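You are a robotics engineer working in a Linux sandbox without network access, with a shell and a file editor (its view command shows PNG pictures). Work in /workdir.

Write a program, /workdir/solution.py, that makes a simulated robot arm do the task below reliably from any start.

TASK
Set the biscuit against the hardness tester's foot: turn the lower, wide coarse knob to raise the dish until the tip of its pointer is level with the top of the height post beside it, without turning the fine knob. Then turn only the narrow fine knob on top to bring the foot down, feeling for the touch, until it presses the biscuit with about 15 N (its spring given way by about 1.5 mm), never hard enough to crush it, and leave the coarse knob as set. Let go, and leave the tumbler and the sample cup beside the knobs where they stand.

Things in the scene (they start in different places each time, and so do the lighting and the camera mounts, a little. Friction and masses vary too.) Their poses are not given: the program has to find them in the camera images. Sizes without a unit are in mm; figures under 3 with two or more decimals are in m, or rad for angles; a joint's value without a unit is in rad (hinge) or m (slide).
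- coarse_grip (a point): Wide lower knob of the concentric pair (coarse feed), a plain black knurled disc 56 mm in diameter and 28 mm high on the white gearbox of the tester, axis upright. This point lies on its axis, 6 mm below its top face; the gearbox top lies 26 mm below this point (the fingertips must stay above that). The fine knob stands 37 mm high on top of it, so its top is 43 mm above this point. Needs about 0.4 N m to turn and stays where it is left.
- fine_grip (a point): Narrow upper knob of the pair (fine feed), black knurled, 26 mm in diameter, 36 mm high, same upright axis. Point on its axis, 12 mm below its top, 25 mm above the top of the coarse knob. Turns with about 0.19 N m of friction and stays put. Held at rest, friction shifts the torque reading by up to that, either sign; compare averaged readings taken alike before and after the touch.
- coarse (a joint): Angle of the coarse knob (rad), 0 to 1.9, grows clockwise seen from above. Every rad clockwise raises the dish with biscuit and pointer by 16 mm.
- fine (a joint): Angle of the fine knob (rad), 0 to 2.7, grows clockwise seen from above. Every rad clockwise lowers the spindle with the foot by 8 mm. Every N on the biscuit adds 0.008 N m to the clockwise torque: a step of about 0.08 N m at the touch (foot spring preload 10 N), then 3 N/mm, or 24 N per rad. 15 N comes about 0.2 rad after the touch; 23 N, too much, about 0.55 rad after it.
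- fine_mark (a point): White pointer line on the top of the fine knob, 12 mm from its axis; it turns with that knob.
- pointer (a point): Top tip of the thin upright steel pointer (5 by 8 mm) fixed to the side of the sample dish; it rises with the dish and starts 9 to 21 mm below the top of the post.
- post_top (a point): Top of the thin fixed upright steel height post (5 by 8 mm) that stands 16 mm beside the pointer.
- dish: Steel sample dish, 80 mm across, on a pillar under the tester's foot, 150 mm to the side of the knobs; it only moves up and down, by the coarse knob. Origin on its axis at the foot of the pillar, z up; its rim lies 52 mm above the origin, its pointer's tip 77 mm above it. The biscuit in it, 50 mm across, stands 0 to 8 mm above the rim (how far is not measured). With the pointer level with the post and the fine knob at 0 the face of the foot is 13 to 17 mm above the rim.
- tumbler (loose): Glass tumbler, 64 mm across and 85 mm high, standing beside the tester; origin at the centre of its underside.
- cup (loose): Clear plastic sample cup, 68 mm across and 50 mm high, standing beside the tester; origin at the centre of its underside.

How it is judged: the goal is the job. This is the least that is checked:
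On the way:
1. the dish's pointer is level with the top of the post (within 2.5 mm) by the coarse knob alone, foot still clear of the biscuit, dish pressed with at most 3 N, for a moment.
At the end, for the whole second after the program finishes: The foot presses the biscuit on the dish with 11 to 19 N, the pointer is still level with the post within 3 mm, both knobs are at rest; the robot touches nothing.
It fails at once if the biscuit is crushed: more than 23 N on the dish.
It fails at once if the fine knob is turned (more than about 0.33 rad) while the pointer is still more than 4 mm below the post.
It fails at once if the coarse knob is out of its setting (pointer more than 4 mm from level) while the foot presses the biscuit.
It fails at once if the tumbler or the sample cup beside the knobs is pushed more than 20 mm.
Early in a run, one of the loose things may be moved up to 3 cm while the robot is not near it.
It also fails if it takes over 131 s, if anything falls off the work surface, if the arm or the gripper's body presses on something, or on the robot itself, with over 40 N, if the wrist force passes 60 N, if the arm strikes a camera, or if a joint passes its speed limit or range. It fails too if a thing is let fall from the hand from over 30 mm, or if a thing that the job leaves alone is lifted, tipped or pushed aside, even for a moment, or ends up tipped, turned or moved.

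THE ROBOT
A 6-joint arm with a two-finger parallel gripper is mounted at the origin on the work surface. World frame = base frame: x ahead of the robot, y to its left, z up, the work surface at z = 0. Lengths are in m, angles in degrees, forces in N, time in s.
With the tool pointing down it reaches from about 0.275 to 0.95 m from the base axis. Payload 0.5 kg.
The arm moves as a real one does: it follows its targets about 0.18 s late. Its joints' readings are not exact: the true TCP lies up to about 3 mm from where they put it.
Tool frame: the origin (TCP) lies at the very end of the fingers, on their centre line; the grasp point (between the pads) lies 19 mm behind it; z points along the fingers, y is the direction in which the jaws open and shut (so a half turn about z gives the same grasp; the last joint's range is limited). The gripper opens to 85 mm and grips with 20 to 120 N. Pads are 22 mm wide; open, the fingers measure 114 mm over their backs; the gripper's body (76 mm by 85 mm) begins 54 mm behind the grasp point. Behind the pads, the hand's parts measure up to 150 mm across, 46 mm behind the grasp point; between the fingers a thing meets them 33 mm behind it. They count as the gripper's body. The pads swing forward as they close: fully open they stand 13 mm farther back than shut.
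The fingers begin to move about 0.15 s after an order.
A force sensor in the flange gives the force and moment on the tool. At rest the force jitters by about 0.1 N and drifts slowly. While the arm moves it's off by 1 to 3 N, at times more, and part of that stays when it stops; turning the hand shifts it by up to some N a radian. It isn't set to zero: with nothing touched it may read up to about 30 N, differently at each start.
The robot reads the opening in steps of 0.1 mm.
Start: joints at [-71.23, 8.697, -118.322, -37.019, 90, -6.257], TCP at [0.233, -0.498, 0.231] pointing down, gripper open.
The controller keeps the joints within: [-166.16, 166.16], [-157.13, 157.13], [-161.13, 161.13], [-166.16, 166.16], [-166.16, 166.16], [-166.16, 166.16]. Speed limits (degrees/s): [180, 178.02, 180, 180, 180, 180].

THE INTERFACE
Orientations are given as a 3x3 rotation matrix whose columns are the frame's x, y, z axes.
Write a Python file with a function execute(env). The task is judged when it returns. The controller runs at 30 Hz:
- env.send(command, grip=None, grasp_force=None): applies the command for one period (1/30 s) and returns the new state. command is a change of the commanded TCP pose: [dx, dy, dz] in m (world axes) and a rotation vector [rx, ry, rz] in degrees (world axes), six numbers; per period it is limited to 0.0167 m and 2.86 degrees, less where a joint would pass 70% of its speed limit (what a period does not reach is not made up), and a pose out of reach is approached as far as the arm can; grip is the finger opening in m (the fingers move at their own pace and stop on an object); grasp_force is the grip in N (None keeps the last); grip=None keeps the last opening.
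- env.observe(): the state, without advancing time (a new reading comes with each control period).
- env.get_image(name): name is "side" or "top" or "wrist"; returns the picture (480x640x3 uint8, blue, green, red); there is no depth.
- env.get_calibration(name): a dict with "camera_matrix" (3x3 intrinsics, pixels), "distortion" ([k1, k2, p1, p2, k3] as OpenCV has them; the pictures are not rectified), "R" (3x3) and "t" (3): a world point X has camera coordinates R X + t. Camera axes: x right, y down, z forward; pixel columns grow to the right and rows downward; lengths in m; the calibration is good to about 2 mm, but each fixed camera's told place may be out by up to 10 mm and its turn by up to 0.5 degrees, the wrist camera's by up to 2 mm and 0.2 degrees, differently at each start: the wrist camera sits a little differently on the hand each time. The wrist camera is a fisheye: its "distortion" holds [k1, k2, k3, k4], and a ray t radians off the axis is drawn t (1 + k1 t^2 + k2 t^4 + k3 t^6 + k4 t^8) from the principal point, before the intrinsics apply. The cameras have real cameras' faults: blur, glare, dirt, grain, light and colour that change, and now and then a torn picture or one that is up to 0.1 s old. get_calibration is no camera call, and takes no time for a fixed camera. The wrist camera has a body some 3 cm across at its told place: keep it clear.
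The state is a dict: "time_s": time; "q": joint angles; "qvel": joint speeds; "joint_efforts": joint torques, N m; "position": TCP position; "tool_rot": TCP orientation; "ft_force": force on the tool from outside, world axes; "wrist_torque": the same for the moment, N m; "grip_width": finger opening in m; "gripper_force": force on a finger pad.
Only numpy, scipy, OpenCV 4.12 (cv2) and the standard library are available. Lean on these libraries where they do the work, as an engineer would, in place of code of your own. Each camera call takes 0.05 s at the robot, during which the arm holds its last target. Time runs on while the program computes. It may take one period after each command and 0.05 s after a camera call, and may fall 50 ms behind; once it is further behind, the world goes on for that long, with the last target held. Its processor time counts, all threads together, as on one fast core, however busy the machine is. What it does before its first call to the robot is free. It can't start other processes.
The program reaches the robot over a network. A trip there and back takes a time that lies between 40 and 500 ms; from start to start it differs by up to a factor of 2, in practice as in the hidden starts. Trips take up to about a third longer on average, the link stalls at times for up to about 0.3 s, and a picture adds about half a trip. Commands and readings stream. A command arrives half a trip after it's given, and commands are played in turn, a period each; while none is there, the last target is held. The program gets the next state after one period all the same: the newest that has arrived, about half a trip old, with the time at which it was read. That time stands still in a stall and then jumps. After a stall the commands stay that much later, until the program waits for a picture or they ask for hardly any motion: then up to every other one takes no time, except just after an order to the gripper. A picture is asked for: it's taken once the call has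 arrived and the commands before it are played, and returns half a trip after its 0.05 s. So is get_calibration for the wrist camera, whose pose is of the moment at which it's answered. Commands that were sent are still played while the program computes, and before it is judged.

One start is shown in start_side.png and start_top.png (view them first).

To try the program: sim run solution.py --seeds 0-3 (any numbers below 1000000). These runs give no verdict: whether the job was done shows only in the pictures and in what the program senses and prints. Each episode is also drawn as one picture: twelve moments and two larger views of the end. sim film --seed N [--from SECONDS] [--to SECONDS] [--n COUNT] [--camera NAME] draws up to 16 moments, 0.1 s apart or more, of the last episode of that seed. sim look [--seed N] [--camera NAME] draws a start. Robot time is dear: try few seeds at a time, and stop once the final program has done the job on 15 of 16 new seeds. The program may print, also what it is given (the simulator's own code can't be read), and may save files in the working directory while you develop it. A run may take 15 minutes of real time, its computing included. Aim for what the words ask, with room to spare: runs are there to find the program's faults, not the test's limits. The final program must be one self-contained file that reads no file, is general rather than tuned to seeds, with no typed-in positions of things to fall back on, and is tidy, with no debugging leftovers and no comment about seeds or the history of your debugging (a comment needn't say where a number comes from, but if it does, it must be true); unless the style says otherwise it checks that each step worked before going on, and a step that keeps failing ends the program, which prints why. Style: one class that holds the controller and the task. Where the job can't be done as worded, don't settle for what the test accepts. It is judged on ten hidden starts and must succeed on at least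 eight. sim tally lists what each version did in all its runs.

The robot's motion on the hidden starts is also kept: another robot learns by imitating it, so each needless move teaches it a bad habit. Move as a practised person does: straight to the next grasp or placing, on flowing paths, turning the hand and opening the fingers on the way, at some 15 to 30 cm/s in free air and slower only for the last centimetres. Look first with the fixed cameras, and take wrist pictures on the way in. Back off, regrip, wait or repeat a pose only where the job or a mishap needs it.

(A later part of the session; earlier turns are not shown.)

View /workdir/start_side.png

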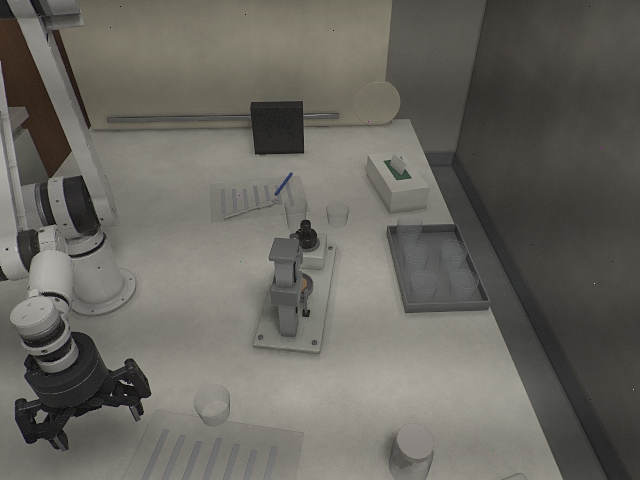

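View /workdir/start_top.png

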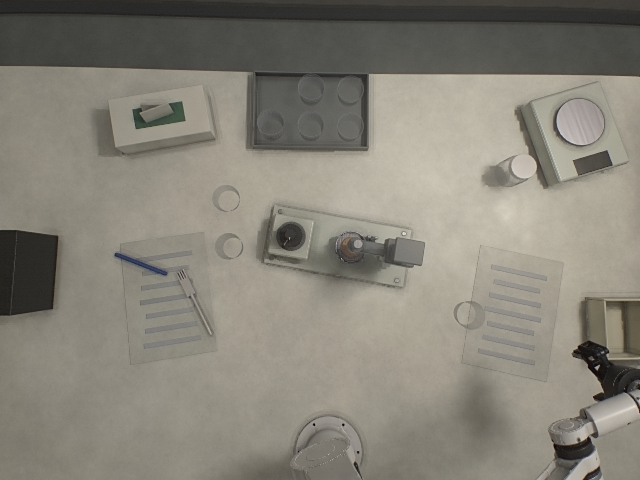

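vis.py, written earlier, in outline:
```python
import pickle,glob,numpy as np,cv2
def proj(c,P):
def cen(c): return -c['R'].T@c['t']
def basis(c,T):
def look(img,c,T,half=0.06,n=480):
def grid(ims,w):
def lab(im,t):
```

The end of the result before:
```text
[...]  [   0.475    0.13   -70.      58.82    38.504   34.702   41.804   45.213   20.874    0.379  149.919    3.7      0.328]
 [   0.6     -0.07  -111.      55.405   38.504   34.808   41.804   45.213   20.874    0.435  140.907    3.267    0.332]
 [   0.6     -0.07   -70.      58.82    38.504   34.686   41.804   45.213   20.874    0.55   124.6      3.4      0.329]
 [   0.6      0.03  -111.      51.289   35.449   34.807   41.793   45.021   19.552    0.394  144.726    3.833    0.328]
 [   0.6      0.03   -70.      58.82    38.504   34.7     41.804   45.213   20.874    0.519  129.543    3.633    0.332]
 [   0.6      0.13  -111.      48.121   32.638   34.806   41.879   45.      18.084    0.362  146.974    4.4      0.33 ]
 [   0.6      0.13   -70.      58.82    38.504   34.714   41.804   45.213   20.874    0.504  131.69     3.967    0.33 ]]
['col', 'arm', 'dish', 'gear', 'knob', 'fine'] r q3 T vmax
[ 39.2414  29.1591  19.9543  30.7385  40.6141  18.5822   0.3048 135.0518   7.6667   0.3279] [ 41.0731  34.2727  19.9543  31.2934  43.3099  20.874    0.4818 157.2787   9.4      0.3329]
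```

```bash
cd /workdir; cat > wrap.py <<'E'


import pickle, os
class Dev(BiscuitSetter):
    def __init__(s,env):
        s.log=[];s.shots=[];s.marks=[];super().__init__(env)
    def command(s,*a,**k):
        r=super().command(*a,**k);s.log.append(dict(r,cp=s.position,cy=s.yaw));return r
    def photograph(s):
        r=super().photograph();s.shots.append(dict(r,image=r['image'].astype(np.uint8),s=s.state));return r
    def fit_knob(s,shot):
        r=super().fit_knob(shot);print('knob',r[0].round(4),round(float(r[1]),2),'shift',((r[0]-s.knob)*1e3).round(1),'heading',np.degrees(s.heading).round(1));return r
    def turn_coarse(s,a):
        k=s.knob;super().turn_coarse(a);print('axis moved',((s.knob-k)*1e3).round(1),'torque',s.state['wrist_torque'][2].round(2),'w',s.state['grip_width'])
    def measure_gap(s,shot):
        g=super().measure_gap(shot)
        if hasattr(s,'dbg'): print('   gap',np.round(s.dbg['m'],2),round(s.dbg['post'],4),round(s.dbg['shift'],4))
        return g
for n in ('go_to_side_view','centre_over_knob','grasp','release','turn_coarse','press_biscuit'):
    def mk(n,f):
        def g(s,*a,**k):
            s.marks.append((n[:5],s.state['time_s']));return f(s,*a,**k)
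        return g
    setattr(Dev,n,mk(n,getattr(Dev,n)))
def execute(env):
    b=Dev(env)
    try:
        b.run();print('done at',b.state['time_s']);n=len(b.log)
        if AFTER:
            b.photograph();b.go_to_side_view(b.SIDE_VIEWS[0]);g=b.measure_gap(b.photograph());print('FINAL GAP mm',None if g is None else round(g*1e3,2))
    except RuntimeError as e: print('STOPPED',e);n=len(b.log)
    name='/workdir/d/r_%d_%d.pkl'%(b.knob[0]*1e3,b.knob[1]*1e3);print(name)
    pickle.dump(dict(log=b.log[:n],shots=b.shots,marks=b.marks,knob=b.knob,heading=b.heading,lens=b.lens),open(name,'wb'))
E
cat > pl.py <<'E'
from vis import *
import sys
ims=[]
for f in sys.argv[1:]:
    o=pickle.load(open(f,'rb'));L=o['log'];g=lambda k:np.array([l[k] for l in L])
    t=g('time_s');R=g('tool_rot');F=np.einsum('nji,nj->ni',R,g('ft_force'));yaw=np.arctan2(R[:,1,0],R[:,0,0]);P=g('position')
    ims.append(plot([(f+' F tool',F-F[0]),('Mz',g('wrist_torque')[:,2]),('yaw',np.c_[yaw,g('cy')]),('z, w',np.c_[P[:,2],g('cp')[:,2],g('grip_width')])],t,o['marks'],H=150))
cv2.imwrite('a.png',np.vstack(ims))
E
(cat solution.py; echo "AFTER=True"; cat wrap.py) > dev.py; sim run dev.py --seeds 0,1,11; python3 pl.py d/r_*
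```

View /workdir/a.png

```text
seed 0: stopped at 19.14 s: the force at the wrist passed 60 N (19.14 s, 0.18 s of it while the program computed)
  peaks (forces smoothed over 0.04 s; joint_speed as a share of its limit): {'wrist_N': 60.01, 'joint_speed': 0.41}
  printed:
    knob [ 0.5442 -0.0093] 0.74 shift [-6.8  0.7] heading -109.8
       gap [1.82 2.05 0.88 0.85] 0.101 -0.0012
    pointer 13.3 mm below the post
    axis moved [0.3 0.3] torque 0.47 w 0.053346
    dish rose 15.5 mm
    knob [ 0.5458 -0.0074] 0.74 shift [1.4 1.6] heading -109.8
       gap [1.62 2.13 0.81 0.98] 0.0952 0.005
    pointer 0.3 mm below the post
seed 1: stopped at 21.64 s: the force at the wrist passed 60 N (21.64 s, 0.24 s of it while the program computed)
  peaks (forces smoothed over 0.04 s; joint_speed as a share of its limit): {'wrist_N': 60.09, 'joint_speed': 0.44}
  printed:
    knob [0.5323 0.1154] 0.72 shift [ 8.3 -9.6] heading -72.0
       gap [1.52 2.09 0.69 1.27] 0.0995 -0.0002
    pointer 17.0 mm below the post
    axis moved [-0.9 -1.7] torque 0.43 w 0.053244
    dish rose 19.5 mm
    knob [0.5331 0.1179] 0.71 shift [1.7 4.2] heading -72.0
       gap [1.3  1.91 0.52 0.88] 0.0952 0.0035
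    pointer -0.3 mm below the post
seed 11: ran (23.13 s, 0.21 s of it while the program computed)
  peaks (forces smoothed over 0.04 s; joint_speed as a share of its limit): {'wrist_N': 36.95, 'joint_speed': 0.44}
  printed:
    knob [0.4929 0.0316] 0.74 shift [10.9  2.6] heading -108.8
       gap [1.85 1.52 0.53 0.7 ] 0.094 -0.002
    pointer 15.5 mm below the post
    axis moved [0.4 0.6] torque 0.43 w 0.053346
    dish rose 16.5 mm
    touch after 1.39 rad, stopped 0.21 rad later at 11.6 N
    done at 18.7167
       gap [1.83 1.92 0.55 0.75] 0.0922 -0.0002
    FINAL GAP mm 0.5
    /workdir/d/r_493_32.pkl
seed 0 drawn, picture: /workdir/pics/film_16_0.png
seed 1 drawn, picture: /workdir/pics/film_16_1.png
seed 11 drawn, picture: /workdir/pics/film_16_11.png
3 run
```

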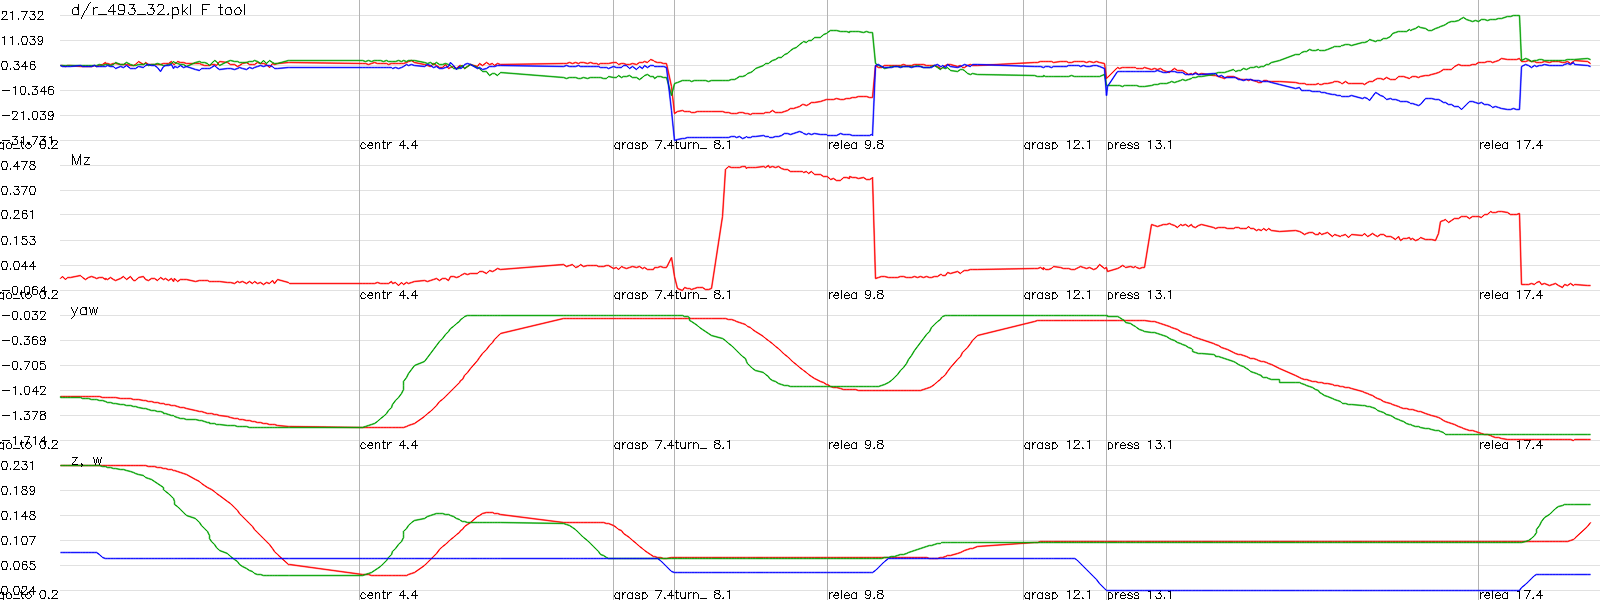

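```bash
cd /workdir; python3 - <<'E'
from vis import *
o=pickle.load(open('d/r_493_32.pkl','rb'));L=o['log'];k=o['knob']
for l in L:
    t=l['time_s']
    if 7.3<t<8.4 or (8.4<t<18 and int(t*30)%6==0): print('%.3f'%t,((l['position']-np.r_[k,0])*1e3).round(2),((l['cp']-np.r_[k,0])*1e3).round(1),(l['tool_rot'][:2,2]*1e3).round(1),(l['tool_rot'].T@l['ft_force']-L[0]['tool_rot'].T@L[0]['ft_force']).round(1),round(l['grip_width']*1e3,1),round(l['gripper_force']),'%.2f'%np.arctan2(l['tool_rot'][1,0],l['tool_rot'][0,0]),l['wrist_torque'].round(3))
for s in o['shots']: print(s['s']['time_s'],s['s']['qvel'],s['s']['position'])
o=pickle.load(open(glob.glob('d/p2_*')[0],'rb'))
for l in o['log'][o['marks'][1][1]-15:o['marks'][1][1]+25]: print('%.3f'%l['time_s'],(l['position']*1e3).round(2),(l['cp']*1e3).round(1),l['ft_force'].round(1),round(l['grip_width']*1e3,1))
E
```

```text
7.308 [ -9.82  -3.26 133.6 ] [-0.5 -0.6 76.5] [ 3.3 -0.2] [ 1.  -4.7 -1.1] 76.0 0 -0.08 [-0.014  0.032  0.04 ]
7.358 [ -8.76  -3.32 130.74] [-0.4 -0.6 76. ] [ 4.5 -0.3] [ 1.5 -4.9 -0.3] 76.0 0 -0.08 [-0.019  0.037  0.029]
7.392 [ -7.96  -3.38 127.98] [-0.4 -0.6 76. ] [ 4.9 -0.3] [ 1.2 -5.2 -0.9] 76.0 0 -0.08 [-0.015  0.026  0.034]
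7.425 [ -7.14  -3.43 124.6 ] [-0.4 -0.6 76. ] [ 4.9 -0.3] [ 0.7 -4.2 -0.9] 76.0 0 -0.08 [-0.02   0.024  0.027]
7.450 [ -6.56  -3.47 121.71] [-0.4 -0.6 76. ] [ 4.6 -0.3] [ 1.1 -5.2 -0.8] 76.0 0 -0.08 [-0.01   0.019  0.04 ]
7.483 [ -6.02  -3.51 117.67] [-0.4 -0.6 76. ] [ 3.2 -0.2] [ 1.1 -4.6 -0. ] 76.0 0 -0.08 [-0.009  0.023  0.032]
7.517 [ -5.51  -3.54 113.75] [-0.4 -0.6 76. ] [ 1.9 -0.1] [ 0.5 -4.8 -0. ] 76.0 0 -0.08 [-0.009  0.025  0.031]
7.550 [ -4.85  -3.58 109.99] [-0.4 -0.6 76. ] [ 1.6 -0.1] [ 0.7 -4.3 -1.1] 76.0 0 -0.08 [-0.016  0.013  0.034]
7.583 [ -4.12  -3.63 106.18] [-0.4 -0.6 76. ] [ 1.7 -0.1] [ 1.  -4.9 -0.1] 76.0 0 -0.08 [-0.015  0.022  0.039]
7.633 [ -3.12  -3.69 100.19] [-0.4 -0.6 76. ] [ 1.6 -0.1] [ 0.8 -4.9 -1.6] 76.0 0 -0.08 [-0.015  0.01   0.033]
7.667 [-2.63 -3.72 96.01] [-0.4 -0.6 76. ] [ 0.9 -0.1] [ 1.6 -5.7 -0.5] 76.0 0 -0.08 [-0.021  0.016  0.04 ]
7.700 [-2.29 -3.74 91.87] [-0.4 -0.6 76. ] [-0.2  0. ] [ 1.4 -4.8 -1.2] 76.0 0 -0.08 [-0.018  0.009  0.029]
7.725 [-2.13 -3.76 88.87] [-0.4 -0.6 76. ] [-1.1  0.1] [ 1.7 -4.2  0. ] 76.0 0 -0.08 [-0.017  0.02   0.032]
7.758 [-2.01 -3.74 85.2 ] [-0.4 -0.6 76. ] [-2.5  0.2] [ 1.3 -3.6 -0.7] 76.0 0 -0.08 [-0.027  0.013  0.023]
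7.792 [-1.97 -3.58 82.11] [-0.4 -0.6 76. ] [-3.9  0.3] [ 2.5 -4.4  0. ] 76.0 0 -0.08 [-0.015  0.023  0.025]
7.825 [-1.96 -3.34 79.74] [-0.4 -0.6 76. ] [-4.9  0.3] [ 2.4 -4.6  0.3] 76.0 0 -0.08 [-0.022  0.028  0.023]
7.842 [-1.93 -3.21 78.85] [-0.4 -0.6 76. ] [-5.1  0.3] [ 1.8 -5.2 -0.1] 76.0 0 -0.08 [-0.017  0.025  0.034]
7.842 [-1.93 -3.21 78.85] [-0.4 -0.6 76. ] [-5.1  0.3] [ 1.8 -5.2 -0.1] 76.0 0 -0.08 [-0.017  0.025  0.034]
7.875 [-1.83 -2.93 77.6 ] [-0.4 -0.6 76. ] [-5.1  0.3] [ 1.4 -4.7 -0.2] 76.0 0 -0.08 [-0.01   0.02   0.033]
7.908 [-1.64 -2.67 76.97] [-0.4 -0.6 76. ] [-4.4  0.3] [ 1.3 -4.4 -0.1] 72.5 0 -0.08 [-0.012  0.023  0.036]
7.942 [-1.4  -2.42 76.77] [-0.4 -0.6 76. ] [-3.5  0.2] [ 1.1 -5.  -0.4] 67.9 0 -0.08 [-0.008  0.01   0.032]
7.975 [-1.17 -2.19 76.8 ] [-0.4 -0.6 76. ] [-2.4  0.2] [ 0.9 -4.9 -0.7] 63.2 0 -0.08 [-0.012  0.031  0.032]
8.033 [-0.24 -0.09 77.42] [-0.4 -0.6 76. ] [1.2 6.6] [ -8.9 -12.8 -19.2] 54.7 28 -0.08 [1.595 1.704 0.076]
8.067 [-0.01 -0.03 77.69] [-0.4 -0.6 76. ] [2.5 4.9] [-20.6  -7.6 -31.7] 53.4 67 -0.08 [ 1.018  4.079 -0.007]
8.100 [-0.04 -0.   77.68] [-0.4 -0.6 76. ] [2.5 4. ] [-19.6  -6.9 -31.4] 53.3 67 -0.08 [ 0.869  3.914 -0.057]
8.158 [-0.04  0.   77.69] [-0.4 -0.6 76. ] [2.5 3.6] [-19.1  -6.5 -31.2] 53.3 67 -0.08 [ 0.819  3.891 -0.064]
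8.192 [-0.04  0.01 77.69] [-0.4 -0.6 76. ] [2.5 3.6] [-19.6  -6.5 -31.1] 53.3 67 -0.08 [ 0.823  3.881 -0.054]
8.225 [-0.03 -0.   77.69] [-0.4 -0.6 76. ] [2.5 3.6] [-19.5  -6.4 -30.9] 53.3 67 -0.08 [ 0.817  3.928 -0.058]
8.242 [-0.04  0.01 77.69] [-0.4 -0.6 76. ] [2.6 3.6] [-19.7  -6.3 -30.7] 53.3 67 -0.08 [ 0.821  3.957 -0.057]
8.242 [-0.04  0.01 77.69] [-0.4 -0.6 76. ] [2.6 3.6] [-19.7  -6.3 -30.7] 53.3 67 -0.08 [ 0.821  3.957 -0.057]
8.242 [-0.04  0.01 77.69] [-0.4 -0.6 76. ] [2.6 3.6] [-19.7  -6.3 -30.7] 53.3 67 -0.08 [ 0.821  3.957 -0.057]
8.267 [-0.04  0.   77.69] [-0.4 -0.6 76. ] [2.6 3.6] [-19.8  -6.6 -30.7] 53.3 67 -0.08 [ 0.821  3.959 -0.062]
8.300 [-0.03  0.01 77.7 ] [-0.4 -0.6 76. ] [2.6 3.6] [-19.9  -6.3 -30.8] 53.3 67 -0.08 [ 0.823  3.952 -0.058]
8.333 [-0.03  0.   77.69] [-0.4 -0.6 76. ] [2.6 3.6] [-19.6  -6.4 -30.7] 53.3 67 -0.08 [ 0.83   3.956 -0.052]
8.367 [-0.03  0.   77.69] [-0.4 -0.6 76. ] [2.6 3.6] [-19.5  -6.3 -30.8] 53.3 67 -0.08 [ 0.825  3.957 -0.053]
8.433 [-0.02  0.   77.7 ] [-0.4 -0.6 76. ] [2.6 3.6] [-19.7  -6.2 -30.8] 53.3 67 -0.08 [ 0.812  3.957 -0.061]
8.625 [-0.04  0.01 77.69] [-0.4 -0.6 76. ] [2.6 3.6] [-19.6  -6.1 -30.6] 53.3 67 -0.08 [0.791 3.95  0.253]
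8.825 [-0.03  0.   77.7 ] [-0.4 -0.6 76. ] [2.6 3.5] [-20.1  -4.7 -30.4] 53.3 67 -0.13 [0.807 3.934 0.467]
9.017 [-0.03  0.   77.7 ] [-0.4 -0.6 76. ] [2.6 3.5] [-20.5  -1.2 -30.1] 53.3 68 -0.25 [0.781 3.891 0.468]
9.208 [-0.03  0.   77.7 ] [-0.4 -0.6 76. ] [2.6 3.5] [-19.1   2.5 -30.6] 53.3 68 -0.42 [0.749 3.869 0.47 ]
9.417 [-0.02  0.02 77.72] [-0.4 -0.6 76. ] [2.7 2.7] [-18.3   6.7 -29.3] 53.3 68 -0.63 [0.639 3.8   0.448]
9.600 [-0.02  0.02 77.72] [-0.4 -0.6 76. ] [2.7 2.6] [-17.1  10.1 -29.3] 53.3 68 -0.80 [0.608 3.807 0.448]
9.633 [-0.02  0.02 77.71] [-0.4 -0.6 76. ] [2.6 2.6] [-16.6  10.6 -29. ] 53.3 68 -0.83 [0.608 3.811 0.44 ]
9.800 [-0.02  0.03 77.72] [-0.4 -0.6 76. ] [2.7 2.6] [-14.7  13.5 -29.4] 53.3 68 -0.95 [0.604 3.827 0.43 ]
9.833 [-0.02  0.03 77.71] [-0.4 -0.6 76. ] [2.6 2.6] [-14.3  13.7 -29.3] 53.3 68 -0.96 [0.608 3.835 0.429]
10.000 [-0.02  0.03 77.71] [-0.4 -0.6 76. ] [2.6 2.6] [-14.3  14.6 -28.9] 53.3 68 -1.02 [0.609 3.836 0.41 ]
10.033 [-0.02  0.04 77.71] [-0.4 -0.6 76. ] [2.6 2.6] [-14.3  14.8 -29.4] 53.3 68 -1.03 [0.613 3.837 0.424]
10.208 [-0.02  0.03 77.71] [-0.4 -0.6 76. ] [2.6 2.6] [-13.   14.6 -29.7] 53.3 68 -1.04 [0.603 3.841 0.421]
10.408 [-0.04 -0.32 77.55] [-0.4 -0.6 76. ] [2.2 1.4] [0.3 0.8 0.2] 56.9 0 -1.05 [-0.046  0.069 -0.016]
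10.625 [ 0.12 -0.54 77.35] [-0.4 -0.5 79.6] [2.1 0.3] [ 0.1 -0.2 -0.3] 76.0 0 -1.05 [ 0.014  0.034 -0.011]
10.825 [-0.01 -0.59 76.98] [-0.2 -0.3 87.9] [1.3 0.1] [ 0.2 -0.4 -0.5] 76.0 0 -1.05 [ 0.017  0.014 -0.009]
11.000 [-0.11 -0.6  76.89] [-0.1 -0.2 95.5] [0.8 0. ] [-0.  -0.7 -0.9] 76.0 0 -1.02 [ 0.016  0.004 -0.005]
11.033 [-0.42 -0.59 76.67] [-0.1 -0.1 96.9] [-0.6  0.1] [ 0.1 -0.6 -0.8] 76.0 0 -1.01 [ 0.017  0.01  -0.009]
11.217 [-1.34 -0.53 78.96] [ -0.   -0.  102.9] [-6.2  0.4] [ 0.3 -1.1 -0.6] 76.0 0 -0.83 [0.013 0.011 0.   ]
11.425 [-0.81 -0.56 88.17] [  0.   0. 103.] [-5.   0.4] [-0.5 -1.8  0.3] 76.0 0 -0.54 [0.008 0.027 0.017]
12.417 [  0.03  -0.61 103.46] [  0.   0. 103.] [-0.4  0.1] [ 1.8 -4.4 -0.3] 76.0 0 -0.11 [-0.013  0.032  0.026]
12.625 [  0.4   -0.67 103.78] [  0.   0. 103.] [ 0.4 -0.2] [ 1.7 -4.4 -0.3] 76.0 0 -0.11 [-0.009  0.027  0.029]
12.825 [  0.42  -0.67 103.83] [  0.   0. 103.] [ 0.5 -0.2] [ 2.  -4.4  0.1] 63.2 0 -0.11 [-0.008  0.027  0.033]
13.008 [  0.43  -0.67 103.84] [  0.   0. 103.] [ 0.5 -0.2] [ 1.6 -4.6 -0.1] 35.5 0 -0.11 [-0.007  0.019  0.045]
13.217 [  0.54  -0.2  104.21] [  0.   0. 103.] [0.9 1.6] [-0.9 -8.6 -2.4] 24.0 68 -0.11 [0.78  0.397 0.03 ]
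13.408 [  0.53  -0.2  104.2 ] [  0.   0. 103.] [0.9 1.5] [-0.6 -8.6 -2.3] 24.0 68 -0.11 [0.778 0.404 0.033]
13.433 [  0.54  -0.2  104.2 ] [  0.   0. 103.] [0.9 1.5] [-0.8 -8.5 -2.4] 24.0 68 -0.11 [0.776 0.41  0.037]
13.617 [  0.53  -0.2  104.2 ] [  0.   0. 103.] [0.9 1.5] [-1.4 -8.3 -2.3] 24.0 68 -0.12 [0.743 0.419 0.221]
13.825 [  0.53  -0.23 104.2 ] [  0.   0. 103.] [0.9 1.4] [-2.8 -7.2 -2.6] 24.0 68 -0.18 [0.573 0.471 0.224]
14.017 [  0.52  -0.3  104.2 ] [  0.   0. 103.] [0.8 1.1] [-2.7 -6.5 -3.9] 24.0 68 -0.28 [0.523 0.559 0.219]
14.200 [  0.52  -0.36 104.2 ] [  0.   0. 103.] [0.8 0.9] [-3.4 -4.8 -3.9] 24.0 68 -0.36 [0.483 0.642 0.219]
14.400 [  0.49  -0.42 104.19] [  0.   0. 103.] [0.7 0.6] [-4.5 -3.  -4.6] 24.0 69 -0.45 [0.439 0.801 0.207]
14.433 [  0.49  -0.43 104.19] [  0.   0. 103.] [0.7 0.5] [-4.9 -2.7 -4.3] 24.0 69 -0.47 [0.432 0.826 0.207]
14.600 [  0.47  -0.48 104.18] [  0.   0. 103.] [0.7 0.2] [-5.1 -2.2 -5.1] 24.0 69 -0.55 [0.387 1.006 0.208]
14.633 [  0.47  -0.49 104.18] [  0.   0. 103.] [0.7 0.2] [-5.5 -1.9 -5.8] 24.0 69 -0.56 [0.381 1.034 0.208]
14.800 [  0.46  -0.53 104.18] [  0.   0. 103.] [0.6 0. ] [-6.3 -0.6 -6.3] 24.0 69 -0.62 [0.354 1.192 0.204]
14.833 [  0.45  -0.54 104.17] [  0.   0. 103.] [ 0.6 -0. ] [-6.7 -0.4 -6.2] 24.0 69 -0.63 [0.359 1.222 0.195]
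15.017 [  0.43  -0.58 104.16] [  0.   0. 103.] [ 0.6 -0.2] [-6.7  1.3 -6.9] 24.0 69 -0.70 [0.323 1.407 0.195]
15.400 [  0.35  -0.69 104.13] [  0.   0. 103.] [ 0.2 -0.7] [ -7.6   6.1 -10.7] 24.0 69 -0.90 [0.257 1.956 0.176]
15.425 [  0.35  -0.69 104.12] [  0.   0. 103.] [ 0.2 -0.7] [ -7.8   5.9 -10.5] 24.0 69 -0.91 [0.269 1.987 0.181]
15.600 [  0.34  -0.71 104.12] [  0.   0. 103.] [ 0.2 -0.8] [ -8.    6.6 -11.4] 24.0 69 -0.94 [0.257 2.139 0.178]
15.633 [  0.33  -0.72 104.12] [  0.   0. 103.] [ 0.2 -0.8] [ -7.4   6.3 -11.6] 24.0 69 -0.95 [0.255 2.164 0.181]
15.817 [  0.32  -0.74 104.11] [  0.   0. 103.] [ 0.1 -0.9] [ -7.2   8.4 -12.6] 24.0 70 -0.99 [0.245 2.273 0.169]
15.825 [  0.31  -0.73 104.11] [  0.   0. 103.] [ 0.1 -0.9] [ -7.4   8.6 -12.9] 24.0 70 -0.99 [0.25  2.279 0.173]
15.825 [  0.31  -0.73 104.11] [  0.   0. 103.] [ 0.1 -0.9] [ -7.4   8.6 -12.9] 24.0 70 -0.99 [0.25  2.279 0.173]
16.225 [  0.21  -0.78 104.11] [  0.   0. 103.] [-0.3 -1.1] [ -5.7  10.3 -11.6] 24.0 70 -1.14 [0.211 2.391 0.172]
16.425 [  0.16  -0.81 104.09] [  0.   0. 103.] [-0.5 -1.2] [ -6.   13.8 -14.5] 24.0 70 -1.24 [0.218 2.786 0.164]
16.617 [  0.12  -0.81 104.07] [  0.   0. 103.] [-0.6 -1.3] [ -5.3  15.4 -15.7] 24.0 70 -1.30 [0.219 3.027 0.162]
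16.625 [  0.13  -0.82 104.07] [  0.   0. 103.] [-0.6 -1.3] [ -4.8  15.3 -16. ] 24.0 70 -1.30 [0.215 3.037 0.155]
16.808 [  0.08  -0.81 104.09] [  0.   0. 103.] [-0.8 -1.3] [ -4.1  15.8 -13.8] 24.0 70 -1.35 [0.225 2.909 0.154]
17.017 [  0.03  -0.82 104.08] [  0.   0. 103.] [-1.  -1.3] [ -1.7  17.1 -15.7] 24.0 70 -1.45 [0.19  3.183 0.238]
17.217 [ -0.02  -0.82 104.06] [  0.   0. 103.] [-1.2 -1.3] [  0.1  20.1 -18.6] 24.0 70 -1.55 [0.223 3.609 0.256]
17.417 [ -0.1   -0.81 104.07] [  0.   0. 103.] [-1.4 -1.3] [  1.2  19.  -16.2] 24.0 70 -1.61 [0.25  3.427 0.256]
17.617 [ -0.11  -0.8  104.07] [  0.   0. 103.] [-1.5 -1.2] [  1.8  19.7 -17.6] 24.0 70 -1.67 [0.28  3.682 0.27 ]
17.825 [ -0.13  -0.8  104.06] [  0.   0. 103.] [-1.5 -1.2] [  2.7  21.5 -18.5] 24.0 70 -1.71 [0.313 3.809 0.264]
4.4083 [ 0.0482  0.304   0.1244  0.0043 -0.0164  0.0495] [ 0.3257 -0.0323  0.0489]
6.65 [-0.0252  0.4898  0.1417 -0.2174 -0.0539 -0.5424] [0.4819 0.0291 0.1363]
12.1333 [ 0.0011 -0.7397 -0.0197  0.3178  0.0488 -0.7049] [0.4932 0.0317 0.1027]
19.5833 [-0.0455 -0.0747  0.0944 -0.047   0.0931 -0.1076] [0.4934 0.0317 0.1655]
21.6583 [-0.5484  1.7679 -0.7534 -1.1373 -0.0574 -0.0675] [ 0.3322 -0.0278  0.0508]
17.492 [543.95 -10.51  66.72] [543.8 -10.   76. ] [-4.4  2.2 -7.1] 64.0
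17.517 [543.95 -10.51  66.73] [543.8 -10.   76. ] [-4.5  2.3 -7. ] 64.0
17.550 [543.94 -10.51  66.71] [543.8 -10.   76. ] [-4.2  2.3 -7.2] 64.0
17.583 [543.95 -10.51  66.72] [543.8 -10.   76. ] [-4.5  2.3 -7. ] 64.0
17.617 [543.95 -10.51  66.72] [543.8 -10.   76. ] [-4.4  2.2 -7.2] 64.0
17.692 [543.22 -10.43  66.49] [543.8 -10.   76. ] [-4.7  2.5 -7.5] 64.0
17.725 [542.81 -10.37  66.84] [543.8 -10.   76. ] [-4.9  2.6 -7.8] 64.0
17.750 [542.71 -10.35  67.46] [543.8 -10.   76. ] [-4.8  2.5 -7.5] 64.0
17.783 [542.73 -10.36  68.58] [543.8 -10.   76. ] [-4.5  2.4 -7. ] 64.0
17.817 [542.81 -10.36  69.82] [543.8 -10.   76. ] [-4.4  2.2 -7.2] 64.0
17.850 [542.89 -10.37  71.08] [543.8 -10.   76. ] [-4.1  2.8 -7.9] 64.0
17.892 [542.96 -10.39  72.54] [543.8 -10.   76. ] [-3.8  2.8 -7.7] 64.0
17.925 [543.03 -10.4   73.56] [543.8 -10.   76. ] [-4.   2.3 -7.2] 64.0
17.958 [543.08 -10.4   74.38] [543.8 -10.   76. ] [-4.2  2.2 -6.8] 64.0
17.992 [543.11 -10.4   74.98] [543.8 -10.   76. ] [-4.1  2.2 -6.8] 64.0
18.000 [543.11 -10.41  75.09] [543.8 -10.   76. ] [-4.1  2.3 -6.8] 64.0
18.033 [543.1  -10.4   75.44] [543.8 -10.   76. ] [-3.8  1.9 -6.7] 64.0
18.067 [543.07 -10.4   75.63] [543.8 -10.   76. ] [-3.8  2.4 -6.7] 64.0
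18.100 [543.02 -10.4   75.71] [543.8 -10.   76. ] [-3.7  1.9 -7. ] 64.0
18.167 [542.94 -10.38  75.75] [543.8 -10.   76. ] [-3.7  2.3 -7.2] 64.0
18.200 [542.91 -10.38  75.75] [543.8 -10.   76. ] [-3.8  2.1 -7.3] 64.0
18.233 [542.89 -10.37  75.75] [543.8 -10.   76. ] [-3.9  1.8 -7.2] 64.0
18.250 [542.89 -10.37  75.76] [543.8 -10.   76. ] [-4.   2.  -7.1] 64.0
18.283 [542.89 -10.38  75.78] [543.8 -10.   76. ] [-3.6  2.1 -7.4] 64.0
18.317 [542.89 -10.38  75.81] [543.8 -10.   76. ] [-3.8  1.7 -7.2] 64.0
18.350 [542.88 -10.38  75.84] [543.8 -10.   76. ] [-3.8  1.9 -7.4] 64.0
18.375 [542.88 -10.38  75.87] [543.8 -10.   76. ] [-4.   2.1 -7.1] 64.0
18.375 [542.88 -10.38  75.87] [543.8 -10.   76. ] [-4.   2.1 -7.1] 64.0
18.375 [542.88 -10.38  75.87] [543.8 -10.   76. ] [-4.   2.1 -7.1] 64.0
18.492 [542.91 -10.38  75.97] [543.8 -10.   76. ] [-3.7  1.9 -7.1] 61.6
18.525 [543.09  -9.64  76.08] [543.8 -10.   76. ] [-5.4  9.3 -1.3] 57.0
18.558 [543.33  -8.93  76.43] [543.8 -10.   76. ] [-13.    7.    8.2] 54.4
18.592 [543.26  -8.9   76.6 ] [543.8 -10.   76. ] [-8.2  5.8 -3.2] 54.3
18.617 [543.23  -8.89  76.63] [543.8 -10.   76. ] [-6.8  5.4 -4.5] 54.3
18.642 [543.23  -8.9   76.62] [543.8 -10.   76. ] [-6.9  5.3 -4.3] 54.3
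18.675 [543.23  -8.91  76.63] [543.8 -10.   76. ] [-6.4  5.9 -4.4] 54.3
18.708 [543.23  -8.91  76.63] [543.8 -10.   76. ] [-6.5  6.4 -4.4] 54.3
18.733 [543.23  -8.92  76.63] [543.8 -10.   76. ] [-6.4  6.9 -4.4] 54.3
18.742 [543.22  -8.91  76.62] [543.8 -10.   76. ] [-6.5  6.7 -4.5] 54.3
18.775 [543.22  -8.92  76.63] [543.8 -10.   76. ] [-6.6  6.9 -4.6] 54.3
```

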